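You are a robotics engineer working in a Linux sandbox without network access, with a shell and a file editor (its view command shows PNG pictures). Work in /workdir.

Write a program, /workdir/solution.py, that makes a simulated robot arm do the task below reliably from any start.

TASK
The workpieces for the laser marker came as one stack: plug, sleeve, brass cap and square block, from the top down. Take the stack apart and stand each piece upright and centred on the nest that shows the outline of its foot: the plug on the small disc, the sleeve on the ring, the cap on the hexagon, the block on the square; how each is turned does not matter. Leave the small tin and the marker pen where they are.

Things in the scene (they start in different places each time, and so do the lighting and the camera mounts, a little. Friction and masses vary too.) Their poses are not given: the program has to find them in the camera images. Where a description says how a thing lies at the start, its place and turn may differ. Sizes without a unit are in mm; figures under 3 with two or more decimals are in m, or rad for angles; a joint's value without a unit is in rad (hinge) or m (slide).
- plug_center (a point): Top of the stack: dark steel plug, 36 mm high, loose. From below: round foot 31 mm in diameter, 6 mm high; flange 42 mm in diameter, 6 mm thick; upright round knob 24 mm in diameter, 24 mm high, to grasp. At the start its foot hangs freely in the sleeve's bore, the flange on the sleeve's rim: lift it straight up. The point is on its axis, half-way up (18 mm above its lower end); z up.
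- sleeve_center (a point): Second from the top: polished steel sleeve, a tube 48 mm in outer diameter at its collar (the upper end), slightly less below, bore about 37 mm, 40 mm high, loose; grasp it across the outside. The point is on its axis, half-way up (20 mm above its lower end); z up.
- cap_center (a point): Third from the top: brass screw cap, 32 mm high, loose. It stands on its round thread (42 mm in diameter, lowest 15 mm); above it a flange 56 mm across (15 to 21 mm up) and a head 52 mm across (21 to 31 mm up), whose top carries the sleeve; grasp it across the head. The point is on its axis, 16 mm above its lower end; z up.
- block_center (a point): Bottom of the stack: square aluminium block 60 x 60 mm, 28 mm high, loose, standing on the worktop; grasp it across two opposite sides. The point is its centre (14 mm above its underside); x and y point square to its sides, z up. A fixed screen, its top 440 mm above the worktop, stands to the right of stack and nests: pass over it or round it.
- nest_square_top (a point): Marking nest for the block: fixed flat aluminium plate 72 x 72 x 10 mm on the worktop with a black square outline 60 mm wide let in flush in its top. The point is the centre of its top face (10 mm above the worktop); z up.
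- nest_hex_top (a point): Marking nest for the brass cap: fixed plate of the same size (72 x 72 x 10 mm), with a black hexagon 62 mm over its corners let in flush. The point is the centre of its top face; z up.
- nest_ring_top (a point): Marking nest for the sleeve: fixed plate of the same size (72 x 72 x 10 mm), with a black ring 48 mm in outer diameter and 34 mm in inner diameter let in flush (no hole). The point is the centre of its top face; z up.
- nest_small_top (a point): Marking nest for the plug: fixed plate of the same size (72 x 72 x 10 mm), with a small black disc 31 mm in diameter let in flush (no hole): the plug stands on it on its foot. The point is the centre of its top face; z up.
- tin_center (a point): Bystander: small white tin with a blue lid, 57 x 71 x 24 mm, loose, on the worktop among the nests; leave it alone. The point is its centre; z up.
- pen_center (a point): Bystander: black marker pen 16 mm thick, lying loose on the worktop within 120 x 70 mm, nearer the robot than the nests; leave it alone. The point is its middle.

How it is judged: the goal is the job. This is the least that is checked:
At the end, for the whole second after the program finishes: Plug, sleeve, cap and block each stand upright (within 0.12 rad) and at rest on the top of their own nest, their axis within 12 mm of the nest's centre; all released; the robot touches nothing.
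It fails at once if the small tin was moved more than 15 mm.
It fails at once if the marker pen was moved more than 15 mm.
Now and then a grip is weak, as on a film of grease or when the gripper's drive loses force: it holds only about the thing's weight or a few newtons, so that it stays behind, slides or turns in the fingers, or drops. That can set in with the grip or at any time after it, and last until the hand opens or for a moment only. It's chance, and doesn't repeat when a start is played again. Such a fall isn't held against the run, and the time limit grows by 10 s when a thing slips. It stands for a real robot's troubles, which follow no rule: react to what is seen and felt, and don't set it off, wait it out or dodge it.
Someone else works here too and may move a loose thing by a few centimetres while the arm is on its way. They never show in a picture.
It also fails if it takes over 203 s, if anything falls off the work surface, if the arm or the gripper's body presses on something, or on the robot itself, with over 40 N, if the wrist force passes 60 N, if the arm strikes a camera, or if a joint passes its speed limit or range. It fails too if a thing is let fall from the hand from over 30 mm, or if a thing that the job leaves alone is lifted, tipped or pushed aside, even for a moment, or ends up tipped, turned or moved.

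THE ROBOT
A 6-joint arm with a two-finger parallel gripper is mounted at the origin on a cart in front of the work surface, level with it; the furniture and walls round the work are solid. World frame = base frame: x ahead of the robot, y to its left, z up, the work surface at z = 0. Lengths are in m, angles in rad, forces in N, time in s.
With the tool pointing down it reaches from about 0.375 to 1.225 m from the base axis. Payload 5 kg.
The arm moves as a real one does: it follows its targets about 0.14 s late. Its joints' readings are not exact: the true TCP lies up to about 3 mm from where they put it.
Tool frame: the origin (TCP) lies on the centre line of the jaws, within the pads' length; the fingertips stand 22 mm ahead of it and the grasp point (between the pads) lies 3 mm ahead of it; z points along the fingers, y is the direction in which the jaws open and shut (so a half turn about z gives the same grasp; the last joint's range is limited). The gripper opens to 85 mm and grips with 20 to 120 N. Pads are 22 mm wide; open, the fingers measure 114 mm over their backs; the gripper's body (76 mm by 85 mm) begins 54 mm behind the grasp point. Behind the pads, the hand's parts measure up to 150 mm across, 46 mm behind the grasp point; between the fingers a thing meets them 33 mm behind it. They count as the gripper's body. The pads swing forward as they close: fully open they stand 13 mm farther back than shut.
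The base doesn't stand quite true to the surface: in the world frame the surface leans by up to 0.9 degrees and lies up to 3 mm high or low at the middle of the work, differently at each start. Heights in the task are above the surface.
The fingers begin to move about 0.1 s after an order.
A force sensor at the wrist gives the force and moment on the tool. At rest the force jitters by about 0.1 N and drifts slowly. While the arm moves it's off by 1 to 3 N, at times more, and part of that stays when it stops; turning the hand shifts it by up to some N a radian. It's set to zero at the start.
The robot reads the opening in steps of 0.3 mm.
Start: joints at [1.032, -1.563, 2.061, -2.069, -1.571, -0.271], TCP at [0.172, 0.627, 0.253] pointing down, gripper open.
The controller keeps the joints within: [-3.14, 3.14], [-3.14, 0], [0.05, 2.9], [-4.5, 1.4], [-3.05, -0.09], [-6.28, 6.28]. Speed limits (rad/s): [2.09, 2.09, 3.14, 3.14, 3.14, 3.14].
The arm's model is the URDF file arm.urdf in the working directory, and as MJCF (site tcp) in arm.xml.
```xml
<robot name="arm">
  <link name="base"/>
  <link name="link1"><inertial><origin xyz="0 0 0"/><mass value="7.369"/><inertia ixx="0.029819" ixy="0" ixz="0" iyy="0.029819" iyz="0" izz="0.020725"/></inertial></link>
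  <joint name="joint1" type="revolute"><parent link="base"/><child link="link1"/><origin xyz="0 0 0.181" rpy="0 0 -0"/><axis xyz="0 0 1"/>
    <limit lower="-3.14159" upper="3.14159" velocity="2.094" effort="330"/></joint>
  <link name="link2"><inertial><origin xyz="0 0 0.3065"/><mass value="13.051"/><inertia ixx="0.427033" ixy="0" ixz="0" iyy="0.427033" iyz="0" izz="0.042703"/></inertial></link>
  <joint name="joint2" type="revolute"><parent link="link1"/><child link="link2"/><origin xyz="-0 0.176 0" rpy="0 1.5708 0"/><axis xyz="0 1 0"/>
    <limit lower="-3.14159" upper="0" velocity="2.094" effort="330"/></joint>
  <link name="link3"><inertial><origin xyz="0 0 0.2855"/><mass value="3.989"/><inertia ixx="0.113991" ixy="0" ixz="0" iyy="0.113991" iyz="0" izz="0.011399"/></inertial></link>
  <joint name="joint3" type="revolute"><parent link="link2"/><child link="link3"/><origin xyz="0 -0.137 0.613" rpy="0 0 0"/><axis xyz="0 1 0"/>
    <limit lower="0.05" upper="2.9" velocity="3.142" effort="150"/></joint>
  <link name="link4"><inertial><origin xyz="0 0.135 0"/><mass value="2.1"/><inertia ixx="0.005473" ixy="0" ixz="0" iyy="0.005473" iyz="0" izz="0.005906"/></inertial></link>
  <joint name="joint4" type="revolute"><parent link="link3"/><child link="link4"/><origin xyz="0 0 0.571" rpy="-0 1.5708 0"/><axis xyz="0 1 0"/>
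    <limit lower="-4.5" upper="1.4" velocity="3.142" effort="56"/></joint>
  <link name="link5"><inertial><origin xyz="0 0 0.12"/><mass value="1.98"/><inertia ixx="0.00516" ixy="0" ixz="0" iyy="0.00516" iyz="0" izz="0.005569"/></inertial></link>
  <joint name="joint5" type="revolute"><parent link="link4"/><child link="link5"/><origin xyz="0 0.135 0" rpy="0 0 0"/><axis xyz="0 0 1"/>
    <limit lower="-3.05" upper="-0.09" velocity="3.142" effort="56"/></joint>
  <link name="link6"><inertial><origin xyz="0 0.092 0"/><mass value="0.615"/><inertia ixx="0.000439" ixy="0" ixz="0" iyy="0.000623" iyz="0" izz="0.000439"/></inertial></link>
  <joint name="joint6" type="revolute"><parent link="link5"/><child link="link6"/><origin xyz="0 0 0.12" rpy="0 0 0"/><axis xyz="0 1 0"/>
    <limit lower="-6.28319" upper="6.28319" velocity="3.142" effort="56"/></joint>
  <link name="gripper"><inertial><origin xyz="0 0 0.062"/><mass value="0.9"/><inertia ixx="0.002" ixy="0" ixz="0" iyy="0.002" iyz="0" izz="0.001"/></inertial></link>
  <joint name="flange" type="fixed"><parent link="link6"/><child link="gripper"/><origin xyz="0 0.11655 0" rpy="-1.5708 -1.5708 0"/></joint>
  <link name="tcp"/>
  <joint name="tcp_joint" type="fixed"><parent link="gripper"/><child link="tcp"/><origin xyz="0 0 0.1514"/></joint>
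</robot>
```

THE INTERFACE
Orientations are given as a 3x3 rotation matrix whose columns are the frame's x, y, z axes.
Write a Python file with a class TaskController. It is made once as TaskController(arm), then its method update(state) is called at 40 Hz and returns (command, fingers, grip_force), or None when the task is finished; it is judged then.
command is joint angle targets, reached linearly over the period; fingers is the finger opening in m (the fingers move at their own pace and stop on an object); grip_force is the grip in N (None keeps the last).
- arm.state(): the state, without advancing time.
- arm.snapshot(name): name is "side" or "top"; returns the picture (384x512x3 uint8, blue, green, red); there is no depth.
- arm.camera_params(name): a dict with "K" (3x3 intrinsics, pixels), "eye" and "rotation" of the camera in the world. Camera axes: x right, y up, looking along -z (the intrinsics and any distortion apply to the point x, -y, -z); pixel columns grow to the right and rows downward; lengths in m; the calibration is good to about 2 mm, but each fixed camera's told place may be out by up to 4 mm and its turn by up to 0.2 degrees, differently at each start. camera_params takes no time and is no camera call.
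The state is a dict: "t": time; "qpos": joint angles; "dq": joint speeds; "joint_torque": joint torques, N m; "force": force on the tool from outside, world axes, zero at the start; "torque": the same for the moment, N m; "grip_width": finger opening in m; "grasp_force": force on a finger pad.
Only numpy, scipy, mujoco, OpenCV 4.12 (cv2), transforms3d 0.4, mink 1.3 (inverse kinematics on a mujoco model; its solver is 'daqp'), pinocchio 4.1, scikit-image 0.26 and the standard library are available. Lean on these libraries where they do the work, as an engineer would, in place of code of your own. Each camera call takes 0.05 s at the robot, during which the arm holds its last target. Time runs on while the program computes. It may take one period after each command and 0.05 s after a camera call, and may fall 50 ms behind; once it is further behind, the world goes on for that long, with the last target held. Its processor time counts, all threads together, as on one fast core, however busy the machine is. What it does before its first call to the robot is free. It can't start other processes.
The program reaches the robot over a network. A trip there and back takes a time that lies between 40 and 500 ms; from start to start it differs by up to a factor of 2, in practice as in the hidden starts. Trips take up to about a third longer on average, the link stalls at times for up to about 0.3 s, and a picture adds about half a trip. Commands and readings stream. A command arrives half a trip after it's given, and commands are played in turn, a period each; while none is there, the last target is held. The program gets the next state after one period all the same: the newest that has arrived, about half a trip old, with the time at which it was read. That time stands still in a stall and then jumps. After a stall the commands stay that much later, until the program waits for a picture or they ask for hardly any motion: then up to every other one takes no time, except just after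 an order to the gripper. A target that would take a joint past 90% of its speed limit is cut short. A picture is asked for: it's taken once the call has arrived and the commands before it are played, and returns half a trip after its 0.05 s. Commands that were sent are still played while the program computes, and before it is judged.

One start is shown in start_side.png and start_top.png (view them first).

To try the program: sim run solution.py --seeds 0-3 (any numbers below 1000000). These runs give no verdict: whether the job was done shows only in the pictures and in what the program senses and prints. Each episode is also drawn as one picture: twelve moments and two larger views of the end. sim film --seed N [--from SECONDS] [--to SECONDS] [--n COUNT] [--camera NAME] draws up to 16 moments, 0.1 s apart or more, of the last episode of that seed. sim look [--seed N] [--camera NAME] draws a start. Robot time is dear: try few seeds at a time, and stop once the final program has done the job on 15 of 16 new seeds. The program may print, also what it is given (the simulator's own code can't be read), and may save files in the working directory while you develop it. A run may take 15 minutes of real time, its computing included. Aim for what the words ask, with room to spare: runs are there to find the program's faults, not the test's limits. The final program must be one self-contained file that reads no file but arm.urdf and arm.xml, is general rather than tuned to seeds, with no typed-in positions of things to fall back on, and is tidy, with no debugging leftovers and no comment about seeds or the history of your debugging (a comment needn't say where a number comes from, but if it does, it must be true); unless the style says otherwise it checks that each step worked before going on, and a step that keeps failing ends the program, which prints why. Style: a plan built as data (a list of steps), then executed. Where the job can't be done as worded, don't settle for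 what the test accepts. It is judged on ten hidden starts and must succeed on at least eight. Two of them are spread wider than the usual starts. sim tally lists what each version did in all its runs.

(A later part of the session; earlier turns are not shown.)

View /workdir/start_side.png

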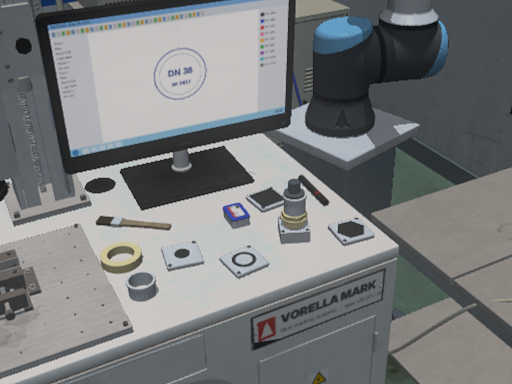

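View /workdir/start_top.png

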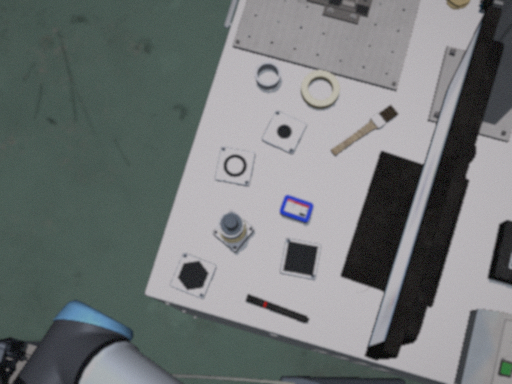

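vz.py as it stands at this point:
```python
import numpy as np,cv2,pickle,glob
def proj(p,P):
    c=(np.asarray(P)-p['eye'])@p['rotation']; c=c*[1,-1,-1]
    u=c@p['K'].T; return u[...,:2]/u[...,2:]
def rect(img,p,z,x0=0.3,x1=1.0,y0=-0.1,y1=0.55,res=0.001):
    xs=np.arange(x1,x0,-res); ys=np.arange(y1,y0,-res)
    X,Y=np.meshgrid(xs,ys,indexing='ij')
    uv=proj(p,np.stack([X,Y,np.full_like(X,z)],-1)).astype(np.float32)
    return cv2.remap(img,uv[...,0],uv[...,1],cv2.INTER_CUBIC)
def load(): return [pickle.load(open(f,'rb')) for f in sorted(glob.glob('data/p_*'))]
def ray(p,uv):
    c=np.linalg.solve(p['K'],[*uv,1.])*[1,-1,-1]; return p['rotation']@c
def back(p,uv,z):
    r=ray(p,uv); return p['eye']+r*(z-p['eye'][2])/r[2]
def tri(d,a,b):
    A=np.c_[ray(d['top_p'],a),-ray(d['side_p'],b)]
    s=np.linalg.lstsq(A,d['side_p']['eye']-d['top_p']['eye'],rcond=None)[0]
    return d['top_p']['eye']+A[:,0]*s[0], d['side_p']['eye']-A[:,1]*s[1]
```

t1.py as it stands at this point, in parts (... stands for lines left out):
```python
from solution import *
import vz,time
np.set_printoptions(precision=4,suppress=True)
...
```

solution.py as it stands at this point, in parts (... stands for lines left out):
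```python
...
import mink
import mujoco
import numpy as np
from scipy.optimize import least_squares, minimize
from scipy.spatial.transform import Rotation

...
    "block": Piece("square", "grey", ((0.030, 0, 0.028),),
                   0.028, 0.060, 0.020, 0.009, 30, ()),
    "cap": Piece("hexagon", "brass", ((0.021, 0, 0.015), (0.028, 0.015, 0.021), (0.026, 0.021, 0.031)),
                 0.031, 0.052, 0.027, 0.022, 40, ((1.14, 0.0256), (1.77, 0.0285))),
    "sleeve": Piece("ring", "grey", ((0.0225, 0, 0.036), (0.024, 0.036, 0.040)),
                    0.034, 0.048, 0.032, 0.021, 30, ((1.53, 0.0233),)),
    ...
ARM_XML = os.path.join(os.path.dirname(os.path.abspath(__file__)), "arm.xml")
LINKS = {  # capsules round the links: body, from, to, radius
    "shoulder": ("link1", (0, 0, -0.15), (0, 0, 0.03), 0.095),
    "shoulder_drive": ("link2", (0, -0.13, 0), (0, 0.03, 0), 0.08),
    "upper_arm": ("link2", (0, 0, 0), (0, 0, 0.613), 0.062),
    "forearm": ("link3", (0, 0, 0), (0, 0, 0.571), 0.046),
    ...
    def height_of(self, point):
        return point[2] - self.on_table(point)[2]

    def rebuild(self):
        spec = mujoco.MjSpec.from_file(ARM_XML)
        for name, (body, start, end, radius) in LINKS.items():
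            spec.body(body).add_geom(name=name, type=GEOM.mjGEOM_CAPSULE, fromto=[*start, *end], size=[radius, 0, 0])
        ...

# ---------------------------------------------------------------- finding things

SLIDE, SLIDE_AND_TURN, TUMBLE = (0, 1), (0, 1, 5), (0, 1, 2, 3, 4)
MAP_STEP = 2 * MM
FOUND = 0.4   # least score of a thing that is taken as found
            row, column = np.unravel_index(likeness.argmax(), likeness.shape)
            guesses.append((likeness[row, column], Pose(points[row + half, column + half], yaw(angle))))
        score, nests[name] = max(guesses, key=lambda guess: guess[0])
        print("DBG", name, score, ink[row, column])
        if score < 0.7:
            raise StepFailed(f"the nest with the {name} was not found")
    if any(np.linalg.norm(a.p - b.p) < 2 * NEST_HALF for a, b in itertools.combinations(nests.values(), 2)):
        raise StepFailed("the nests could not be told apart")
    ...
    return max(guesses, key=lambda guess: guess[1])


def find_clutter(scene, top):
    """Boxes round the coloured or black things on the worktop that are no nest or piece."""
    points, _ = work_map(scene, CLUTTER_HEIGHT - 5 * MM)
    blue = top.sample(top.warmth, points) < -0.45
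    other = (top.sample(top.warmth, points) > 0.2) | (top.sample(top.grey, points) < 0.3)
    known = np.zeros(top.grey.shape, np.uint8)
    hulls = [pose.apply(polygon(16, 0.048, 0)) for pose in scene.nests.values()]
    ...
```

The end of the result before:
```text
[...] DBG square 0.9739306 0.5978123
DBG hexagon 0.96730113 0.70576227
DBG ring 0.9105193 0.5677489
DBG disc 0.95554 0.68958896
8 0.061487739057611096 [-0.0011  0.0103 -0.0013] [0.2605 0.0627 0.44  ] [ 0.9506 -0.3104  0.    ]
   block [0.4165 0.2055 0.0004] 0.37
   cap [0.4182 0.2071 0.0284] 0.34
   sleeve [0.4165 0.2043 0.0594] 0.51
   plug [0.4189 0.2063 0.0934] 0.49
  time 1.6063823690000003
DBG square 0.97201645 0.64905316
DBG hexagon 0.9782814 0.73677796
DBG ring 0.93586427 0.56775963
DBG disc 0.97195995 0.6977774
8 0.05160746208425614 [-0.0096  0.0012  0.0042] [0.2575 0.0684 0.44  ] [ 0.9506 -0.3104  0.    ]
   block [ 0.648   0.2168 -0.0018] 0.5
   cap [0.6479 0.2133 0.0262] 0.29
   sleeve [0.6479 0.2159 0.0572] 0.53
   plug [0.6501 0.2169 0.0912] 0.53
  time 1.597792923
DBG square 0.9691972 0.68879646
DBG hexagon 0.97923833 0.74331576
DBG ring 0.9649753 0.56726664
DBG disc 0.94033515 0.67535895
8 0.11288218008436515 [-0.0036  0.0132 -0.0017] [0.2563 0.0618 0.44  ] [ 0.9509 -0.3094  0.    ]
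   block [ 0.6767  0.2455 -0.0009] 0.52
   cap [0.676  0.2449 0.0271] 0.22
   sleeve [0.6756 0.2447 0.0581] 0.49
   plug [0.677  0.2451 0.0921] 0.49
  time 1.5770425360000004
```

View /workdir/a.png

View /workdir/b.png

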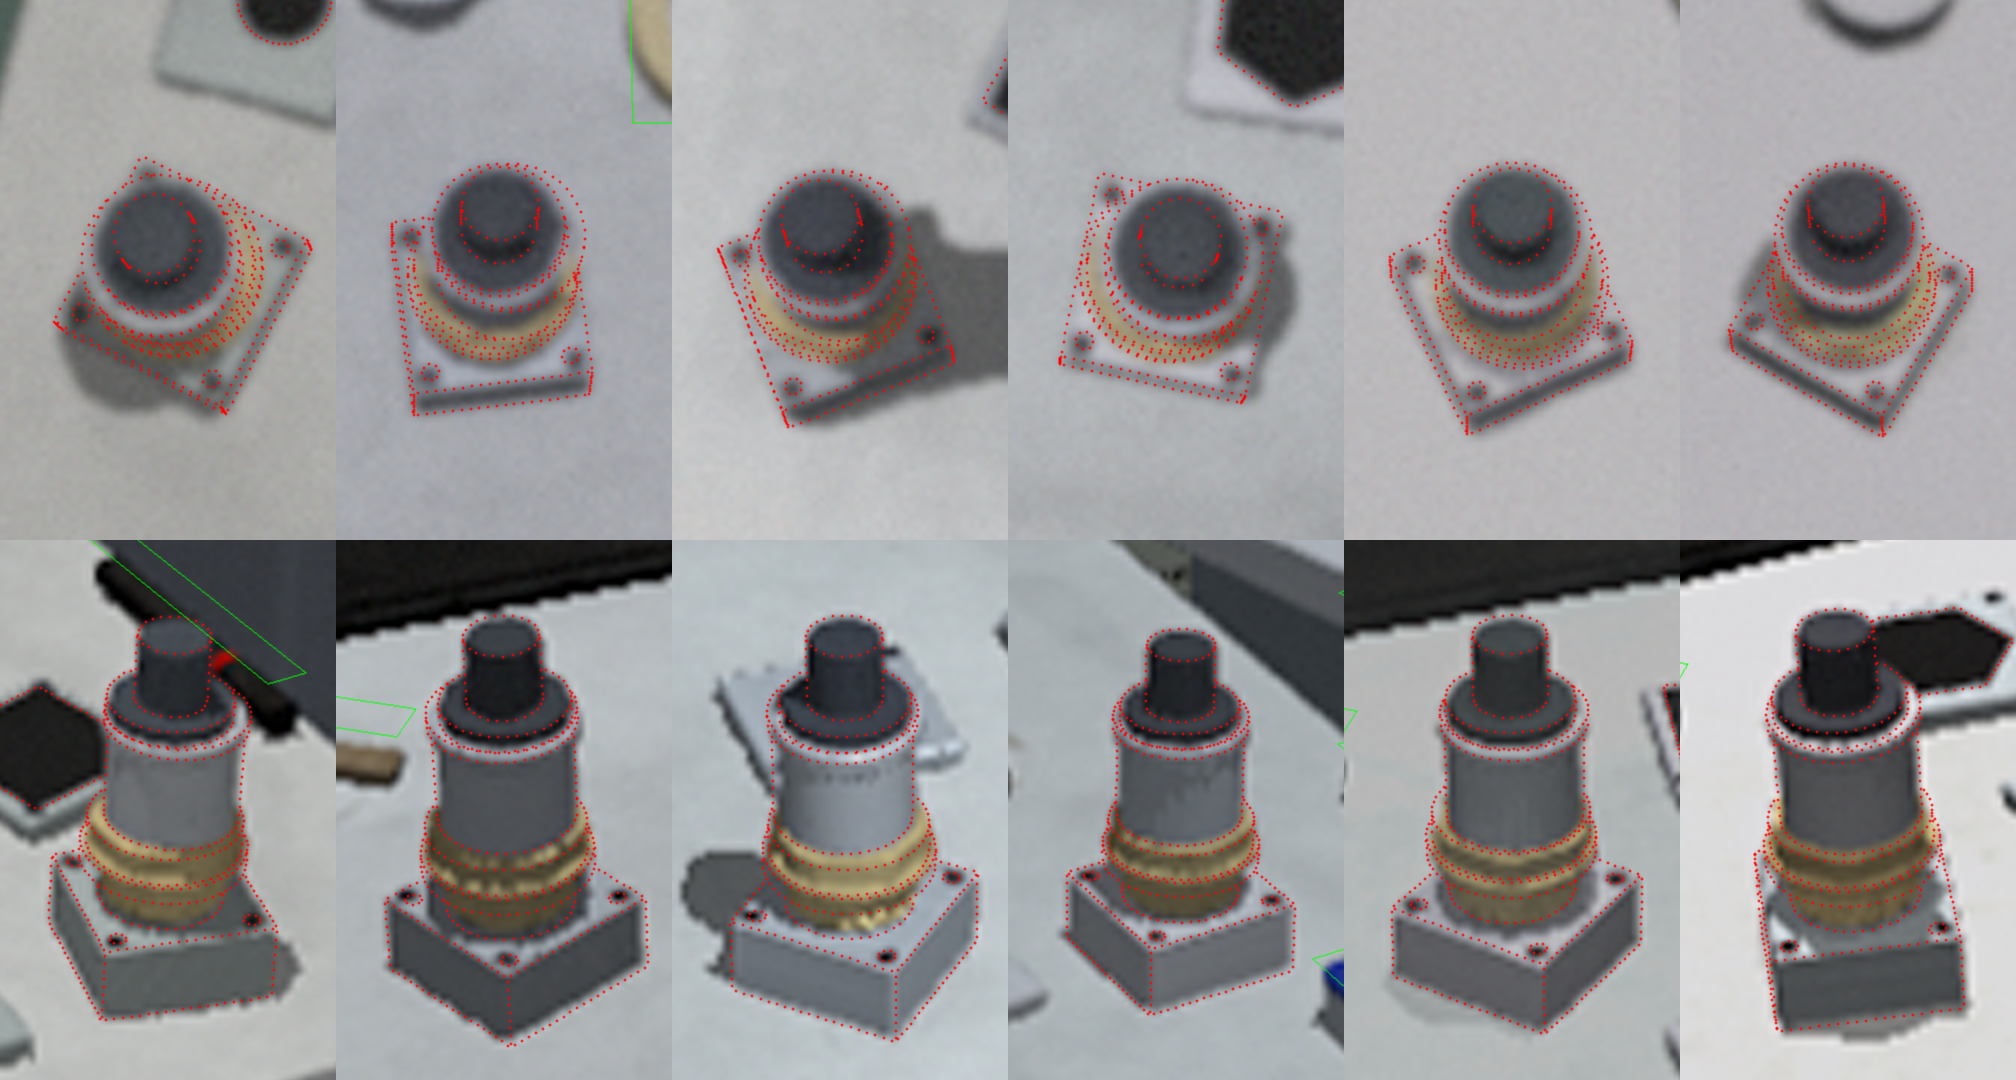

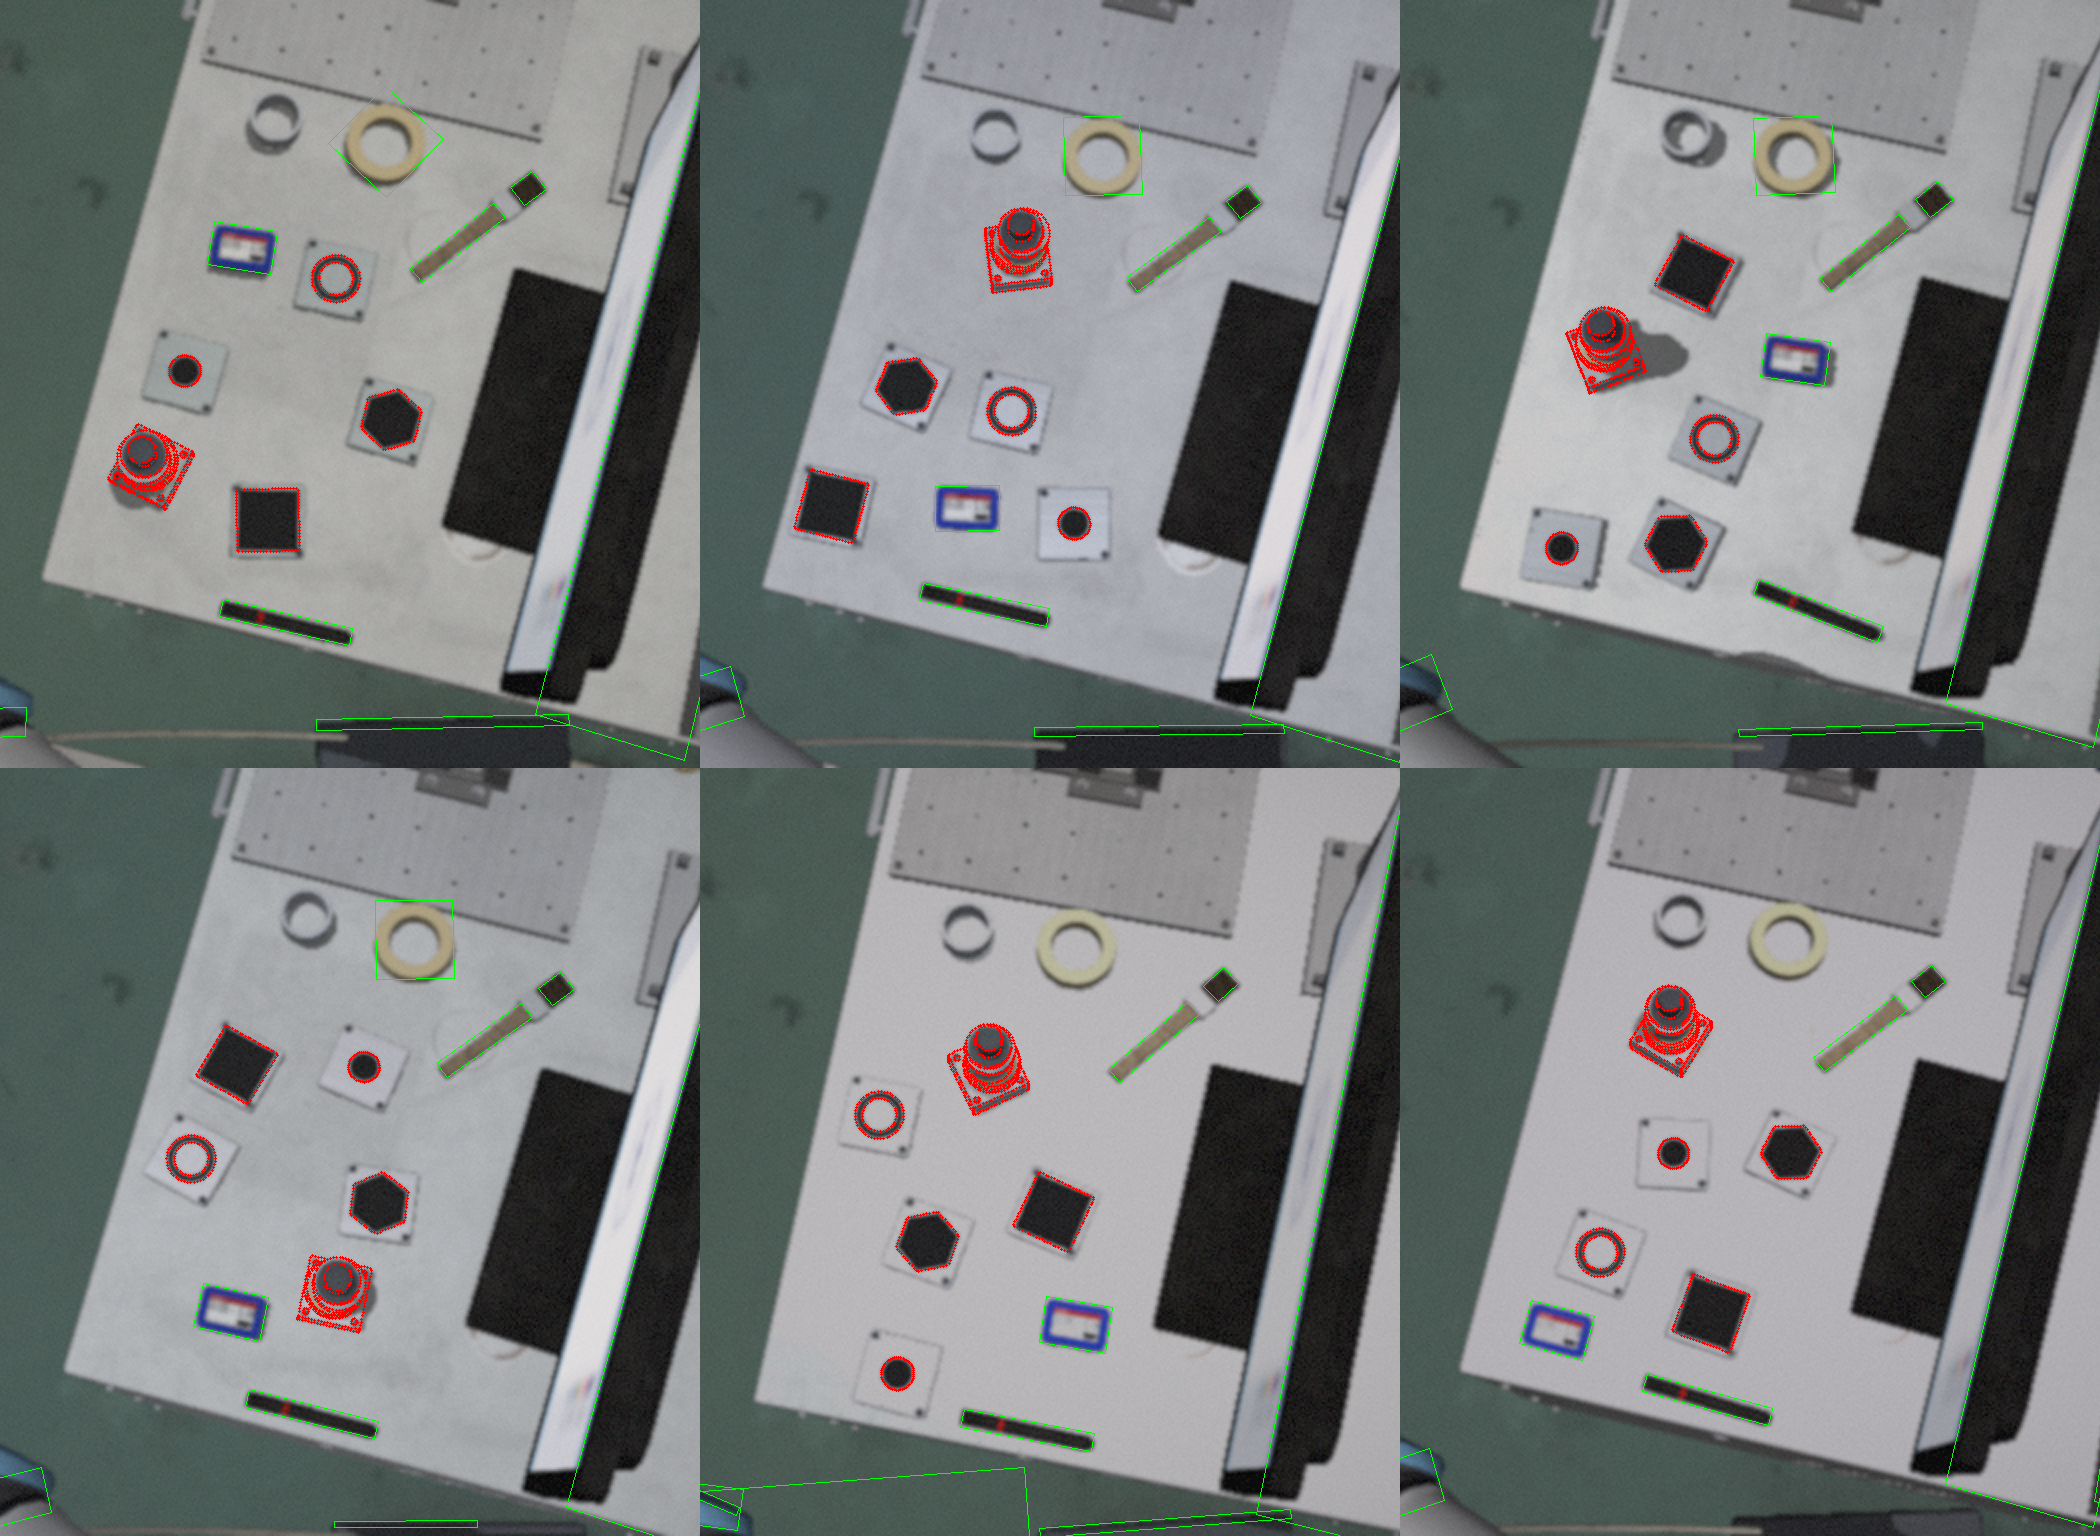

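```bash
cd /workdir; python - <<'E'
s=open('src/a.py').read()
s=s.replace('        print("DBG", name, score, ink[row, column])\n','')
s=s.replace('((1.14, 0.0256), (1.77, 0.0285))','((1.14, 0.0256), (1.65, 0.0285))')
s=s.replace('from scipy.optimize','from scipy.interpolate import CubicSpline\nfrom scipy.optimize')
s=s.replace('''    def rebuild(self):
        spec''','''    def shift(self, offset):
        self.plane[2] -= self.plane[:2] @ offset[:2]
        self.nests = {name: pose.shifted(offset) for name, pose in self.nests.items()}
        self.pieces = {name: pose.shifted(offset) for name, pose in self.pieces.items()}
        self.clutter = [(pose.shifted(offset), half) for pose, half in self.clutter]
        self.rebuild()

    def rebuild(self):
        spec''')
s=s.replace('''    points, _ = work_map(scene, CLUTTER_HEIGHT - 5 * MM)
''','''    points, _ = work_map(scene, CLUTTER_HEIGHT - 5 * MM)
''').replace('points) > 0.2) | (top','points) > 0.14) | (top')
s=s.replace('''def find_clutter(''','''def attitudes(name):
    """The ways a dropped piece may rest: orientation, and the height of its middle above the support."""
    piece = PIECES[name]
    turns = np.arange(6) * np.pi / 12 if name == "block" else [0]
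    leaning = [(tilt, piece.tiers[0][0] * np.sin(tilt) + piece.height / 2 * np.cos(tilt))
               for tilt in ((0.22,) if name == "block" else (0.25, 0.55))]
    yield from ((yaw(turn), piece.height / 2) for turn in turns)
    for rests, headings in ((leaning, 6 if name == "block" else 10), (piece.lying, 20)):
        for (tilt, height), heading, turn in itertools.product(rests, np.arange(headings) * 2 * np.pi / headings, turns):
            yield rotation(yaw(heading) @ [0, tilt, 0]) @ yaw(turn), height


def search(scene, views, before, q, name, last):
    """Fit a piece in any attitude, wherever the top picture has changed and near its last pose."""
    piece, top = PIECES[name], views[0]
    points, in_reach = (layer[::2, ::2] for layer in work_map(scene, 0.02))
    changed = top.sample(np.abs(top.tone - before.tone).max(axis=2), points) > 0.15
    likely = (cv2.blur(changed.astype(np.float32), (9, 9)) > 0.25) & in_reach
    likely |= np.linalg.norm(points[..., :2] - last.p[:2], axis=2) < 0.03
    count, labels = cv2.connectedComponents(likely.astype(np.uint8))
    regions = sorted((points[labels == label] for label in range(1, count)), key=len)[-4:]
    guesses = []
    for places, (turn, height) in itertools.product(regions, attitudes(name)):
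        middles = scene.on_table(places, scene.support(name, places) + height)
        pose = Pose(middles.mean(axis=0) - turn[:, 2] * piece.height / 2, turn)
        scene.arrange(q, FULL_OPEN, **{**dict.fromkeys(PIECES), name: pose})
        guesses.append(Matcher(scene, views, name, pose).search(pose, middles - middles.mean(axis=0)))
    guesses.sort(key=lambda guess: -guess[1])
    standing = [guess for guess in guesses if guess[0].tilt < 0.01]
    toppled = [guess for guess in guesses if guess[0].tilt >= 0.01]
    fits = []
    for pose, _ in standing[:3] + toppled[:10]:
        upright = pose.tilt < 0.01
        freedoms = (SLIDE if upright else TUMBLE) + ((5,) if name == "block" else ())
        for _ in range(2):
            scene.arrange(q, FULL_OPEN, **{name: pose})
            pose, score = Matcher(scene, views, name, pose).refine(pose, freedoms)
        if upright or pose.tilt > 0.12:
            fits.append((pose, score + 0.03 * upright))
    return max(fits, key=lambda fit: fit[1])


def find_clutter(''')
s=s.replace("SLIDE, SLIDE_AND_TURN, TUMBLE","SLIDE, SLIDE_AND_TURN, TUMBLE")
open('src/a.py','w').write(s)
E
cat > src/b.py <<'E'


# ---------------------------------------------------------------- planning

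PADS = ["pad_left", "pad_right"]
HAND = ["body", "knuckles", "finger_left", "finger_right"]
ARM = ["upper_arm", "forearm", "wrist1", "wrist2", "wrist3"]
TRAVEL_HEIGHT = 0.19    # of the TCP, with the hand empty
HOVER = 0.022           # of the fingertips above a piece, for the last look
JAW_SLACK = 0.026       # how much wider than a piece the jaws open
LEAST_ROOM = 0.4        # share of the wanted clearances that a move must keep


@dataclass(frozen=True)
class Transfer:
    """One way of taking a piece to its nest."""
    grasp: Pose        # the tool in the piece's frame
    pick: Pose
    place: Pose
    opening: float
    hover: float       # height of the last look above the grasp
    approach: list     # joint paths
    carry: list
    drop: float        # from the end of the carry down to the nest


def grasp_of(piece, lean):
    """The tool's pose in a piece's frame, leaning about the jaws' axis with the wrist towards +x."""
    turn = rotation([0, lean, 0]) @ np.diag([1.0, -1.0, -1.0])
    past = (piece.grip_height - piece.grip_floor - PAD_HALF * np.sin(lean)) / np.cos(lean)
    past = np.clip(past, 1.5 * MM if lean < 0.6 else 4 * MM, 0.013)
    return Pose(piece.grip_height * UP + (past - tip_ahead(piece.grip_width)) * turn[:, 2], turn)


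def grip_depth(piece):
    """How far a piece can slide down before it leaves the fingers."""
    return piece.height - piece.grip_floor


class Planner:
    def __init__(self, scene, kinematics, home):
        self.scene = scene
        self.kinematics = kinematics
        self.home = home

    def room(self, q, width, name=None, pose=None, carried=False):
        """The tightest clearance as a share of the wanted one, up to 1."""
        self.scene.arrange(q, width, **({name: pose} if pose else {}))
        others = [other for other in PIECES if other != name]
        rules = [(ARM + HAND + PADS, ["screen"], 0.025),
                 (ARM, ["table", "clutter", *PIECES], 0.025),
                 (HAND + PADS, ["clutter"], 0.012),
                 (HAND + PADS, others, 0.008),
                 (HAND, ["table", "nests"], 0.008),
                 (HAND + PADS + ["wrist2", "wrist3"], ["shoulder", "shoulder_drive", "upper_arm"], 0.025),
                 (HAND + PADS, ["forearm"], 0.02)]
        if name:
            rules += [(PADS, ["table", "nests"], 0.003), (HAND, [name], 0.003)]
        if carried:
            rules += [([name], ["clutter", "screen"], 0.008), ([name], others + ["nests"], 0.003)]
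        return min(self.scene.distance(these, those, wanted) / wanted for these, those, wanted in rules)

    def line(self, q, *poses):
        """A joint path from q along straight lines through the poses, or None."""
        path, start = [q], self.kinematics.forward(q)
        for end in poses:
            turn = Rotation.from_matrix(end.R @ start.R.T).magnitude()
            count = int(np.ceil(max(np.linalg.norm(end.p - start.p) / 0.02, turn / 0.15, 1)))
            for share in np.arange(1, count + 1) / count:
                q = self.kinematics.inverse(start.towards(end, share), q)
                if q is None or np.abs(q - path[-1]).max() > 0.5:
                    return None
                path.append(q)
            start = end
        return path

    def vertical(self, q, rise):
        path = self.line(q, self.kinematics.forward(q).shifted(rise * UP))
        if path is None:
            raise StepFailed("the arm cannot move straight up or down here")
        return path

    def handy(self, pose):
        """The pose or its half turn, whichever is nearer to how the hand is at home."""
        same = pose.R[:, 1] @ self.kinematics.forward(self.home).R[:, 1] >= 0
        return pose if same else Pose(pose.p, pose.R @ yaw(np.pi))

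    def overhead(self, pose):
        """Joint angles with the tool pointing down above the pose: a start for the inverse kinematics."""
        q = self.home.copy()
        q[0] = np.arctan2(pose.p[1], pose.p[0]) - 0.35
        return q

    def ranked(self, poses, widths, name, piece_poses):
        """(room, index) of the tool poses that can be taken, the roomiest first."""
        ranking = []
        for index, (pose, piece_pose) in enumerate(zip(poses, piece_poses)):
            if pose.R[2, 2] > -0.3:
                continue
            q = self.kinematics.inverse(self.handy(pose), self.overhead(pose))
            if q is not None:
                room = min(self.room(q, width, name, piece_pose) for width in widths)
                if room >= LEAST_ROOM:
                    ranking.append((room, index))
        return sorted(ranking, reverse=True)

    def high(self, pose):
        return pose.shifted(max(0, TRAVEL_HEIGHT - pose.p[2]) * UP)

    def approach(self, q, pose, width, name=None):
        """A joint path over everything and down to the pose, with the room it keeps."""
        here = self.kinematics.forward(q)
        for extra in (0, 0.08):
            corners = [self.high(end).shifted(extra * UP) for end in (here, pose)]
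            path = self.line(q, *rounded([here, *corners, pose]))
            if path is not None:
                room = min(self.room(point, width, name) for point in path[3:] or path)
                if room >= LEAST_ROOM:
                    return path, room
        return None, 0

    def carry(self, q, name, in_hand, place):
        """The lowest free path from the lifted piece to above its nest that keeps away from other things."""
        piece, scene = PIECES[name], self.scene
        start, end = self.kinematics.forward(q) @ in_hand, place @ in_hand
        span = (end.p - start.p) * [1, 1, 0]
        length = np.linalg.norm(span)
        across = np.cross(UP, span) / max(length, MM)
        things = [pose for pose, _ in scene.clutter] + [pose for other, pose in scene.pieces.items() if other != name]
        things = np.array([pose.p[:2] for pose in things if np.linalg.norm(pose.p[:2] - start.p[:2]) > 0.03] + [[0, 0]])
        spots = np.array([pose.p[:2] for pose in scene.nests.values()] + [start.p[:2]])
        hull = cv2.convexHull(spots.astype(np.float32))
        shares = np.linspace(0, 1, 13)
        routes = []
        for bulge, rise in itertools.product((0, 0.04, -0.04, 0.08, -0.08, 0.12, -0.12), (0, 0.025, 0.06, 0.11)):
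            level = end.p[2] + grip_depth(piece) + 5 * MM + rise
            points = start.p + np.outer(shares, span) + np.outer(np.sin(np.pi * shares) * bulge, across)
            gone = np.r_[0, np.cumsum(np.linalg.norm(np.diff(points, axis=0), axis=1))]
            if level < start.p[2] and start.tilt < 0.1:
                points[:, 2] += (level - start.p[2]) * np.clip((gone - 0.06) / 0.08, 0, 1)
            else:
                points[:, 2] = max(level, start.p[2] + rise)
            nearness = np.clip(0.085 - np.linalg.norm(points[:, None, :2] - things, axis=2).min(axis=1), 0, None)
            outside = np.clip([-cv2.pointPolygonTest(hull, tuple(point[:2]), True) for point in points], 0, None)
            cost = (gone[-1] + 0.05) * np.mean(0.05 + points[:, 2] + 6 * nearness + 2 * outside)
            routes.append((cost, [Pose(p, start.towards(end, share).R) for p, share in zip(points, shares)]))
        best = None, 0
        for _, route in sorted(routes, key=lambda route: route[0]):
            path = self.line(q, *[pose @ in_hand.inverse() for pose in route])
            room = 0 if path is None else 1
            for point in (path or [])[1:]:
                sagged = (self.kinematics.forward(point) @ in_hand).shifted(-grip_depth(piece) * UP)
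                room = min(room, self.room(point, piece.grip_width, name, sagged, carried=True))
                if room <= best[1]:
                    break
            if room > best[1]:
                best = path, room
            if room >= 0.8:
                break
        return best

    def lift_of(self, name):
        """A lift that frees the piece even if it slides to the fingertips meanwhile."""
        piece, pose = PIECES[name], self.scene.pieces[name]
        if pose.tilt > 0.1:
            return 0.045
        sunk = piece.tiers[0][2] if name == "plug" else 0
        return grip_depth(piece) + sunk + 5 * MM

    def transfer(self, q, name, side_eye, avoid):
        """The most upright way to move a piece that keeps the wanted clearances, or else the roomiest."""
        piece, pose, nest = PIECES[name], self.scene.pieces[name], self.scene.nests[PIECES[name].nest]
        opening = min(FULL_OPEN, piece.grip_width + JAW_SLACK)
        headings = np.arange(16) * np.pi / 8
        if name == "block":
            turns = [pose.R @ yaw(angle) for angle in headings[::4]]
        elif pose.tilt > 0.1:   # the jaws close level
            level = yaw(np.arctan2(pose.R[1, 2], pose.R[0, 2])) @ rotation([0, pose.tilt, 0])
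            turns = [level, level @ yaw(np.pi)]
        else:
            turns = [yaw(angle) for angle in headings]
        sources = [Pose(pose.p, turn) for turn in turns]
        goals = [Pose(nest.p, nest.R @ yaw(angle)) for angle in headings]
        sight = (side_eye - pose.p) * [1, 1, 0] / np.linalg.norm(side_eye - pose.p)
        leans = [0, 0.15, 0.28, 0.4, 0.52] + ([0.7, 0.85, 1.0, 1.1, 1.2] if pose.tilt > 0.5 else [])
        best = None, LEAST_ROOM
        for lean in leans:
            grasp = grasp_of(piece, lean)
            picks, places = ([end @ grasp for end in ends] for ends in (sources, goals))
            at_pick = self.ranked(picks, (opening,), name, sources)
            at_pick = [(room, i) for room, i in at_pick
                       if len(at_pick) == 1 or all(abs(picks[i].R[:, 1] @ jaws) < 0.9 for jaws in avoid)] or at_pick
            at_place = self.ranked(places, (opening - 0.01,), name, goals) if at_pick else []
            pairs = [(min(a, b) - 0.03 * Rotation.from_matrix(picks[i].R @ places[j].R.T).magnitude()
                      - 0.08 * abs(picks[i].R[:, 1] @ sight), min(a, b), i, j)
                     for a, i in at_pick for b, j in at_place if min(a, b) > best[1]]
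            for _, room, i, j in sorted(pairs, reverse=True)[:3]:
                if room > best[1]:
                    transfer, path_room = self.connect(q, name, sources[i], goals[j], grasp, opening)
                    if min(room, path_room) > best[1]:
                        best = transfer, min(room, path_room)
                if best[1] >= 0.8:
                    print("DBG plan", name, "lean", lean, "room", best[1])
                    return best[0]
        if best[0] is None:
            raise StepFailed(f"there is no free way to take the {name} to its nest")
        print("DBG plan tight", name, best[1])
        return best[0]

    def connect(self, q, name, source, goal, grasp, opening):
        piece = PIECES[name]
        grasp = source.inverse() @ self.handy(source @ grasp)
        pick, place = source @ grasp, goal @ grasp
        hover = HOVER + (grip_depth(piece) if source.tilt < 0.1 else 0.035)
        approach, room = self.approach(q, pick.shifted(hover * UP), opening, name)
        lifted = approach and self.kinematics.inverse(pick.shifted(self.lift_of(name) * UP), approach[-1])
        if lifted is None:
            return None, 0
        carry, carry_room = self.carry(lifted, name, grasp.inverse(), place)
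        if carry is None:
            return None, 0
        drop = self.kinematics.forward(carry[-1]).p[2] - place.p[2]
        down = self.line(carry[-1], place)
        if down is None:
            return None, 0
        room = min(room, carry_room, *(self.room(point, opening - 0.01, name, goal) for point in down))
        return Transfer(grasp, pick, place, opening, hover, approach, carry, drop), room

    def touch(self, q):
        """A path to the shut fingertips 12 mm above a nest near the stack, and that tool pose."""
        stack = self.scene.pieces["block"].p
        for nest in sorted(self.scene.nests.values(), key=lambda pose: np.linalg.norm(pose.p - stack)):
            poses = [Pose(nest.p + (TIP_AHEAD + 0.012) * UP, yaw(angle) @ np.diag([1.0, -1.0, -1.0]))
                     for angle in np.arange(8) * np.pi / 8]
            for _, index in self.ranked(poses, (0.03,), None, [None] * len(poses))[:2]:
                path, room = self.approach(q, self.handy(poses[index]), 0)
                if room >= 0.99:
                    return path
        raise StepFailed("no nest can be touched to feel the worktop's height")


def rounded(poses, radius=0.05):
    """The waypoints after the first, with their corners cut by short curves."""
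    poses = [pose for index, pose in enumerate(poses)
             if index == 0 or np.linalg.norm(pose.p - poses[index - 1].p) > 1e-6 or index == len(poses) - 1]
    result = []
    for before, corner, after in zip(poses, poses[1:], poses[2:]):
        a, b = (corner.towards(other, min(0.45, radius / max(np.linalg.norm(other.p - corner.p), MM)))
                for other in (before, after))
        result += [a.towards(corner, share).towards(corner.towards(b, share), share) for share in np.linspace(0, 1, 5)]
    return result + [poses[-1]]


# ---------------------------------------------------------------- doing the job

@dataclass(frozen=True)
class Step:
    action: str
    arguments: tuple = ()
    tries: int = 3


PLAN = [
    Step("find_work"),
    Step("feel_worktop"),
    Step("put_on_nest", ("plug",), tries=6),
    Step("put_on_nest", ("sleeve",), tries=6),
    Step("put_on_nest", ("cap",), tries=6),
    Step("put_on_nest", ("block",), tries=6),
    Step("check_all"),
]
FREE, LOADED, CAREFUL = (0.55, 1.5), (0.25, 0.7), (0.05, 0.25)   # top speed and acceleration
CENTRED = 4 * MM          # a piece further than this from its nest's centre is set again
TOUCH_FORCE, BUMP_FORCE = 4.0, 12.0


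class TaskController:
    def __init__(self, arm):
        self.arm = arm
        self.kinematics = Kinematics()
        self.scene = Scene()
        self.state = arm.state()
        self.home = np.array(self.state["qpos"])
        self.planner = Planner(self.scene, self.kinematics, self.home)
        self.q, self.fingers, self.grip_force = self.home, FULL_OPEN, 20.0
        self.told = [Camera(*(np.array(params[key]) for key in ("K", "eye", "rotation")))
                     for params in map(arm.camera_params, ("top", "side"))]
        self.cameras = self.told
        self.views = None          # the last pictures in which every piece was found
        self.sightings = []
        self.lost = set()          # pieces that may be anywhere and lie anyhow
        self.looked = False        # whether the arm has stayed at home since the last survey
        self.bumped = []           # jaw directions in which the fingers met something
        self.last_set = None       # name and jaw-crossing directions of the piece just set down
        self.offset_variance = np.eye(2) * (3 * MM) ** 2
        self.program = self.run()

    def update(self, state):
        self.state = state
        if next(self.program, "done") == "done":
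            return None
        return self.q, self.fingers, self.grip_force

    def run(self):
        for step in PLAN:
            label = " ".join((step.action, *step.arguments))
            for _ in range(step.tries):
                try:
                    yield from getattr(self, step.action)(*step.arguments)
                    break
                except StepFailed as failure:
                    print(f"{self.state['t']:.1f} s, {label}: {failure}")
            else:
                print(f"Stopped: {label} failed {step.tries} times.")
                return
        print(f"Done after {self.state['t']:.1f} s.")

    # ---- steps

    def find_work(self):
        scene = self.scene
        views = yield from self.pictures(0, 1)
        scene.screen = find_screen(views[0])
        scene.nests = find_nests(scene, views[0])
        scene.pieces = find_stack(scene, views, self.q)
        self.sightings = sight_nests(scene, views, self.q)
        self.calibrate(views, [])
        self.interpret(views)

    def feel_worktop(self):
        """Touch a nest with the fingertips: the cameras give heights only to a few mm."""
        yield from self.survey()
        path = self.planner.touch(self.q)
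        self.fingers, self.looked = 0.0, False
        yield from self.follow(path, FREE)
        yield from self.settle()
        touched = yield from self.feel_down(0.022, 0.003)
        if touched is None:
            raise StepFailed("the fingertips did not meet the nest")
        print("DBG touch", self.scene.height_of(touched.apply(TIP_AHEAD * UP)) - NEST_HEIGHT)
        self.calibrate(self.views, [touched.apply(TIP_AHEAD * UP)])
        self.interpret(self.views)
        self.looked = True

    def put_on_nest(self, name):
        yield from self.survey()
        if self.error_of(name) > CENTRED:
            self.looked = False
            yield from self.move_piece(name)
            yield from self.survey()
        error = self.error_of(name)
        print(f"{self.state['t']:.1f} s: the {name} is seen {error / MM:.1f} mm from its nest's centre.")
        if error > CENTRED:
            raise StepFailed("it does not stand centred on its nest")

    def check_all(self):
        yield from self.survey()
        for name in PIECES:
            if self.error_of(name) > 1.5 * CENTRED:
                yield from self.put_on_nest(name)
        if any(self.error_of(name) > 1.5 * CENTRED for name in PIECES):
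            raise StepFailed("a piece has left its place")

    # ---- handling a piece

    def move_piece(self, name):
        piece, planner = PIECES[name], self.planner
        transfer = planner.transfer(self.q, name, self.cameras[1].eye, self.bumped)
        upright = self.scene.pieces[name].tilt < 0.1
        self.fingers, self.grip_force = transfer.opening, piece.grip_force
        yield from self.follow(transfer.approach, FREE)
        yield from self.check_unmoved(name, transfer.opening)
        rest = self.state["force"]

        def no_bump():
            if np.linalg.norm(self.state["force"] - rest) > BUMP_FORCE:
                self.bumped.append(transfer.pick.R[:, 1])
                raise StepFailed("the fingers met something on the way down")

        def holding():
            if abs(self.state["grip_width"] - piece.grip_width) > 6 * MM:
                raise StepFailed(f"it is not in the fingers, which are {self.state['grip_width'] / MM:.1f} mm apart")

        self.lost.add(name)
        try:
            yield from self.follow(planner.vertical(self.q, -transfer.hover), CAREFUL, no_bump)
            yield from self.settle(no_bump)
            yield from self.move_fingers(piece.grip_width - 0.012)
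            print("DBG grip", name, self.state["grip_width"], self.state["grasp_force"], self.state["force"] - rest)
            holding()
            yield from self.follow(planner.vertical(self.q, planner.lift_of(name)), CAREFUL, holding)
            yield from self.settle(holding)
            print("DBG lifted", self.state["grip_width"], self.state["force"] - rest)
            yield from self.follow(transfer.carry, LOADED, holding)
            last = grip_depth(piece) + 3 * MM
            yield from self.follow(planner.vertical(self.q, last - transfer.drop), LOADED, holding)
            yield from self.settle(holding)
            landed = yield from self.feel_down(last + 6 * MM, 0.004, holding, brisk=last - 5 * MM)
            if landed is None:
                print("The nest was not felt; the piece is let go just above it.")
            else:
                print("DBG landed", landed.p[2] - transfer.place.p[2], self.state["grip_width"])
            yield from self.move_fingers(transfer.opening - 0.01)
        except StepFailed:
            yield from self.back_off(piece)
            raise
        self.lost.discard(name)
        self.bumped = []
        self.scene.pieces[name] = transfer.place @ transfer.grasp.inverse()
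        if upright:
            self.last_set = name, [np.cross(UP, pose.R[:, 1])[:2] for pose in (transfer.pick, transfer.place)]

    def back_off(self, piece):
        """Stop pushing, and free whatever is still between the fingers."""
        yield from self.follow([self.q, np.array(self.state["qpos"])], LOADED)
        yield from self.settle()
        if self.state["grip_width"] > self.fingers + 4 * MM:
            yield from self.move_fingers(min(FULL_OPEN, self.state["grip_width"] + 0.015))

    def check_unmoved(self, name, opening):
        """With the hand above the piece, compare the side picture with the one of the survey."""
        now, = yield from self.pictures(1)
        self.scene.arrange(self.q, opening)
        for other, pose in self.scene.pieces.items():
            if np.linalg.norm(pose.p - self.scene.pieces[name].p) > 0.12:
                continue
            old, new = (Matcher(self.scene, [view], other, pose) for view in (self.views[1], now))
            was, here = (matcher.scores(pose, grid(2 * MM, MM)).max() for matcher in (old, new))
            best = new.scores(pose, grid(0.05, 2 * MM)).max()
            print("DBG hover", other, np.round([new.templates[0].share_seen, was, here, best], 2))
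            if new.templates[0].share_seen > 0.15 and here < min(was, best) - 0.15:
                raise StepFailed(f"the {other} has been moved")

    def error_of(self, name):
        """How far a piece stands from its nest's centre; infinite unless it stands upright."""
        pose = self.scene.pieces[name]
        return np.linalg.norm(pose.p - self.scene.nests[PIECES[name].nest].p) if pose.tilt < 0.1 else np.inf

    # ---- looking

    def pictures(self, *indices):
        yield from self.wait(0.25)
        views = [View(self.cameras[i], self.arm.snapshot(("top", "side")[i])) for i in indices]
        yield
        return views

    def calibrate(self, views, touches):
        self.cameras = adjust(self.scene, self.told, self.sightings, touches)
        for view, camera in zip(views, self.cameras):
            view.camera = camera
        self.scene.pieces = find_stack(self.scene, views, self.home)

    def survey(self):
        """Take the arm out of the pictures and find every piece again."""
        if self.looked:
            return
        if np.abs(self.q - self.home).max() > 0.01:
            path, _ = self.planner.approach(self.q, self.kinematics.forward(self.home), self.fingers)
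            yield from self.follow(path, FREE)
        self.interpret((yield from self.pictures(0, 1)))
        self.learn_offset()

    def interpret(self, views):
        scene = self.scene
        for name in PIECES:
            score = 0
            if name not in self.lost:
                pose, score = track(scene, views, self.home, name)
            if score < 0.15:
                pose, score = search(scene, views, (self.views or views)[0], self.home, name, scene.pieces[name])
            print("DBG seen", name, np.round(pose.p / MM, 1), round(pose.tilt, 2), round(score, 2))
            if score < 0.15:
                raise StepFailed(f"the {name} was not found")
            scene.pieces[name] = pose
        scene.clutter = find_clutter(scene, views[0])
        scene.rebuild()
        self.views, self.lost, self.looked = views, set(), True

    def learn_offset(self):
        """Correct the offset between cameras and arm by where the last piece is seen to stand.

        The jaws centre a piece in one direction only; across it, the piece keeps the offset it was taken with.
        """
        if self.last_set is None:
            return
        (name, (at_pick, at_place)), self.last_set = self.last_set, None
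        if self.error_of(name) > 0.012:
            return
        error = (self.scene.pieces[name].p - self.scene.nests[PIECES[name].nest].p)[:2]
        effect, variance = np.outer(at_place, at_pick) - np.eye(2), self.offset_variance
        gain = variance @ effect.T @ np.linalg.inv(effect @ variance @ effect.T + np.eye(2) * (1.2 * MM) ** 2)
        self.offset_variance = variance - gain @ effect @ variance
        offset = np.r_[gain @ error, 0]
        print("DBG offset", name, np.round(error / MM, 1), np.round(offset / MM, 1), at_pick, at_place)
        self.scene.shift(offset)
        self.cameras = [camera.corrected(np.r_[offset, 0, 0, 0]) for camera in self.cameras]
        for view, camera in zip(self.views, self.cameras):
            view.camera = camera

    # ---- moving

    def wait(self, seconds, watch=lambda: None):
        for _ in range(round(seconds / PERIOD)):
            yield
            watch()

    def settle(self, watch=lambda: None):
        """Wait until the readings show the arm at rest at its target."""
        for _ in range(round(2 / PERIOD)):
            yield
            watch()
            if np.abs(self.state["qpos"] - self.q).max() < 0.001 and np.abs(self.state["dq"]).max() < 0.006:
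                return

    def follow(self, path, pace, watch=lambda: None):
        """Run along a joint path from rest to rest."""
        path = np.array(path)
        points = np.array([self.kinematics.forward(q).p for q in path])
        steps = np.maximum(np.linalg.norm(np.diff(points, axis=0), axis=1),
                           (np.abs(np.diff(path, axis=0)) * [0.36, 0.36, 0.25, 0.25, 0.25, 0.25]).max(axis=1))
        keep = np.r_[True, steps > 1e-5]
        if keep.sum() < 2:
            return
        gone = np.r_[0, np.cumsum(steps)][keep]
        curve = CubicSpline(gone / gone[-1], path[keep])
        speed, acceleration = pace
        count = int(max(np.pi / 2 * gone[-1] / speed, np.pi * np.sqrt(gone[-1] / 2 / acceleration)) / PERIOD) + 1
        for tick in range(1, count + 1):
            self.q = curve((1 - np.cos(np.pi * tick / count)) / 2)
            yield
            watch()

    def feel_down(self, reach, speed, watch=lambda: None, brisk=0.0):
        """Go down until something pushes back; gives the tool's pose there, or None.

        The first stretch, brisk long, is taken faster.  The target never leads the readings by much,
        so a late reading cannot build up a large force.
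        """
        path = self.planner.vertical(self.q, -reach)
        curve = CubicSpline(np.linspace(0, reach, len(path)), path)
        start, depth = self.kinematics.forward(self.state["qpos"]).p[2], 0.0
        forces = [self.state["force"][2]]
        for _ in range(round((reach / speed + 3) / PERIOD)):
            pace = 2.5 * speed if depth < brisk else speed
            reached = start - self.kinematics.forward(self.state["qpos"]).p[2]
            depth = min(reach, max(depth, min(depth + pace * PERIOD, reached + 0.7 * pace)))
            self.q = curve(depth)
            yield
            watch()
            forces.append(self.state["force"][2])
            if forces[-1] - np.median(forces[-40:]) > TOUCH_FORCE:
                self.q = np.array(self.state["qpos"])
                touched = self.kinematics.forward(self.q)
                yield from self.wait(0.2)
                return touched
        return None

    def move_fingers(self, width):
        """Open or close gently, and wait until the readings show the fingers at rest."""
        start = self.state["grip_width"]
        for self.fingers in np.linspace(start, width, int(abs(width - start) / (0.05 * PERIOD)) + 2):
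            yield
        readings = []
        while len(readings) < 2.5 / PERIOD:
            yield
            readings.append((self.state["t"], self.state["grip_width"]))
            recent = [w for t, w in readings if t >= self.state["t"] - 0.2]
            waited = self.state["t"] - readings[0][0] > 0.2
            if waited and abs(recent[-1] - start) > 2 * MM and np.ptp(recent) < 0.4 * MM:
                return
E
cat > build.sh <<'E'
cat src/a.py src/b.py > work.py
cat work.py src/dev.py > dev.py
grep -v '"DBG' work.py > solution.py
E
cat > src/dev.py <<'E'


import pickle, time, sys, traceback
np.set_printoptions(precision=3, suppress=True)
_Base = TaskController
class TaskController(_Base):
    def __init__(s, arm):
        s.log = dict(states=[], looks=[], hovers=[]); s.file = 'data/r_%d.pkl' % time.time_ns()
        super().__init__(arm); print('log', s.file)
    def dump(s):
        pickle.dump(s.log, open(s.file, 'wb'))
    def pictures(s, *idx):
        v = yield from super().pictures(*idx)
        sc = s.scene; P = lambda p: (p.p, p.R)
        s.log['looks'].append(dict(t=s.state['t'], q=s.q, fingers=s.fingers, images=[x.image for x in v], cams=[(x.camera.K, x.camera.eye, x.camera.R) for x in v],
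            plane=sc.plane.copy(), nests={n: P(p) for n, p in sc.nests.items()}, pieces={n: P(p) for n, p in sc.pieces.items()}, lost=set(s.lost)))
        s.dump()
        return v
    def update(s, state):
        t0 = time.process_time()
        try: r = super().update(state)
        except Exception:
            traceback.print_exc(file=sys.stdout); r = None
        s.log['states'].append(np.r_[state['t'], state['qpos'], s.q, state['force'], state['grip_width'], state['grasp_force'], s.fingers, time.process_time() - t0])
        if r is None: s.dump()
        return r
E
sed -i 's/from solution/from work/' t1.py; sh build.sh
cat > t2.py <<'E'
from work import *
import vz,time,sys
np.set_printoptions(precision=3,suppress=True)
class Arm:
    def __init__(s,d): s.d=d
    def state(s): return s.d['state']
    def camera_params(s,n): return s.d[n+'_p']
    def snapshot(s,n): return s.d[n][0]
for d in vz.load():
    c=TaskController(Arm(d)); list(c.find_work())
    t=time.process_time(); p=c.planner.touch(c.q); print('touch',time.process_time()-t)
    for n in list(PIECES)[::-1]:
        t=time.process_time()
        try:
            tr=c.planner.transfer(c.q,n,c.cameras[1].eye,[]); print('   ',n,tr.pick.p,tr.place.p,'drop',round(tr.drop,3),'t',round(time.process_time()-t,2))
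        except StepFailed as e: print(e)
        c.scene.pieces[n]=c.scene.nests[PIECES[n].nest]
E
OMP_NUM_THREADS=1 python t2.py | grep -v seen
```

```text
touch 0.05560386099999981
DBG plan plug lean 0 room 1.0
    plug [0.451 0.361 0.133] [0.544 0.328 0.049] drop 0.071 t 0.2
DBG plan sleeve lean 0.28 room 1.0
    sleeve [0.45  0.364 0.102] [0.637 0.179 0.052] drop 0.024 t 0.34
there is no free way to take the cap to its nest
DBG plan block lean 0.4 room 1.0
    block [0.451 0.364 0.03 ] [0.397 0.253 0.04 ] drop 0.024 t 0.92
touch 0.06604882300000003
there is no free way to take the plug to its nest
DBG plan sleeve lean 0.28 room 1.0
    sleeve [0.669 0.205 0.103] [0.513 0.219 0.053] drop 0.024 t 0.31
DBG plan cap lean 0.15 room 1.0
    cap [0.672 0.209 0.071] [0.539 0.323 0.052] drop 0.014 t 0.45
DBG plan block lean 0.15 room 1.0
    block [0.669 0.208 0.029] [0.419 0.396 0.036] drop 0.084 t 1.22
touch 0.16372935000000055
DBG plan plug lean 0 room 1.0
    plug [0.578 0.315 0.13 ] [0.382 0.365 0.047] drop 0.024 t 0.22
DBG plan sleeve lean 0.28 room 0.8636826411105286
    sleeve [0.579 0.315 0.1  ] [0.488 0.214 0.05 ] drop 0.027 t 0.31
DBG plan cap lean 0.4 room 1.0
    cap [0.584 0.322 0.069] [0.388 0.258 0.05 ] drop 0.014 t 0.8
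DBG plan block lean 0 room 0.8132492162623539
    block [0.577 0.318 0.024] [0.658 0.226 0.034] drop 0.024 t 0.18
touch 0.09098792600000039
DBG plan plug lean 0.4 room 1.0
    plug [0.423 0.21  0.135] [0.649 0.177 0.051] drop 0.024 t 1.0
DBG plan sleeve lean 0.4 room 1.0
    sleeve [0.42  0.208 0.102] [0.554 0.349 0.055] drop 0.024 t 0.27
DBG plan cap lean 0.52 room 1.0
    cap [0.424 0.213 0.07 ] [0.513 0.167 0.052] drop 0.023 t 0.6
DBG plan block lean 0.52 room 1.0
    block [0.418 0.211 0.029] [0.65  0.305 0.04 ] drop 0.024 t 1.03
touch 0.0787743020000029
DBG plan plug lean 0.15 room 1.0
    plug [0.651 0.218 0.132] [0.359 0.326 0.051] drop 0.024 t 0.28
DBG plan sleeve lean 0.15 room 1.0
    sleeve [0.649 0.217 0.099] [0.615 0.329 0.05 ] drop 0.038 t 0.95
DBG plan cap lean 0.15 room 1.0
    cap [0.649 0.215 0.068] [0.485 0.29  0.052] drop 0.014 t 0.24
DBG plan block lean 0.52 room 1.0
    block [0.653 0.219 0.027] [0.506 0.168 0.039] drop 0.024 t 0.79
touch 0.1511884629999969
DBG plan plug lean 0.15 room 1.0
    plug [0.678 0.246 0.132] [0.555 0.248 0.05 ] drop 0.042 t 0.45
DBG plan sleeve lean 0 room 1.0
    sleeve [0.676 0.245 0.098] [0.455 0.324 0.051] drop 0.024 t 0.27
DBG plan cap lean 0.52 room 1.0
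    cap [0.682 0.251 0.069] [0.556 0.135 0.05 ] drop 0.014 t 1.38
DBG plan block lean 0.52 room 1.0
    block [0.679 0.25  0.028] [0.393 0.221 0.039] drop 0.084 t 1.08
```

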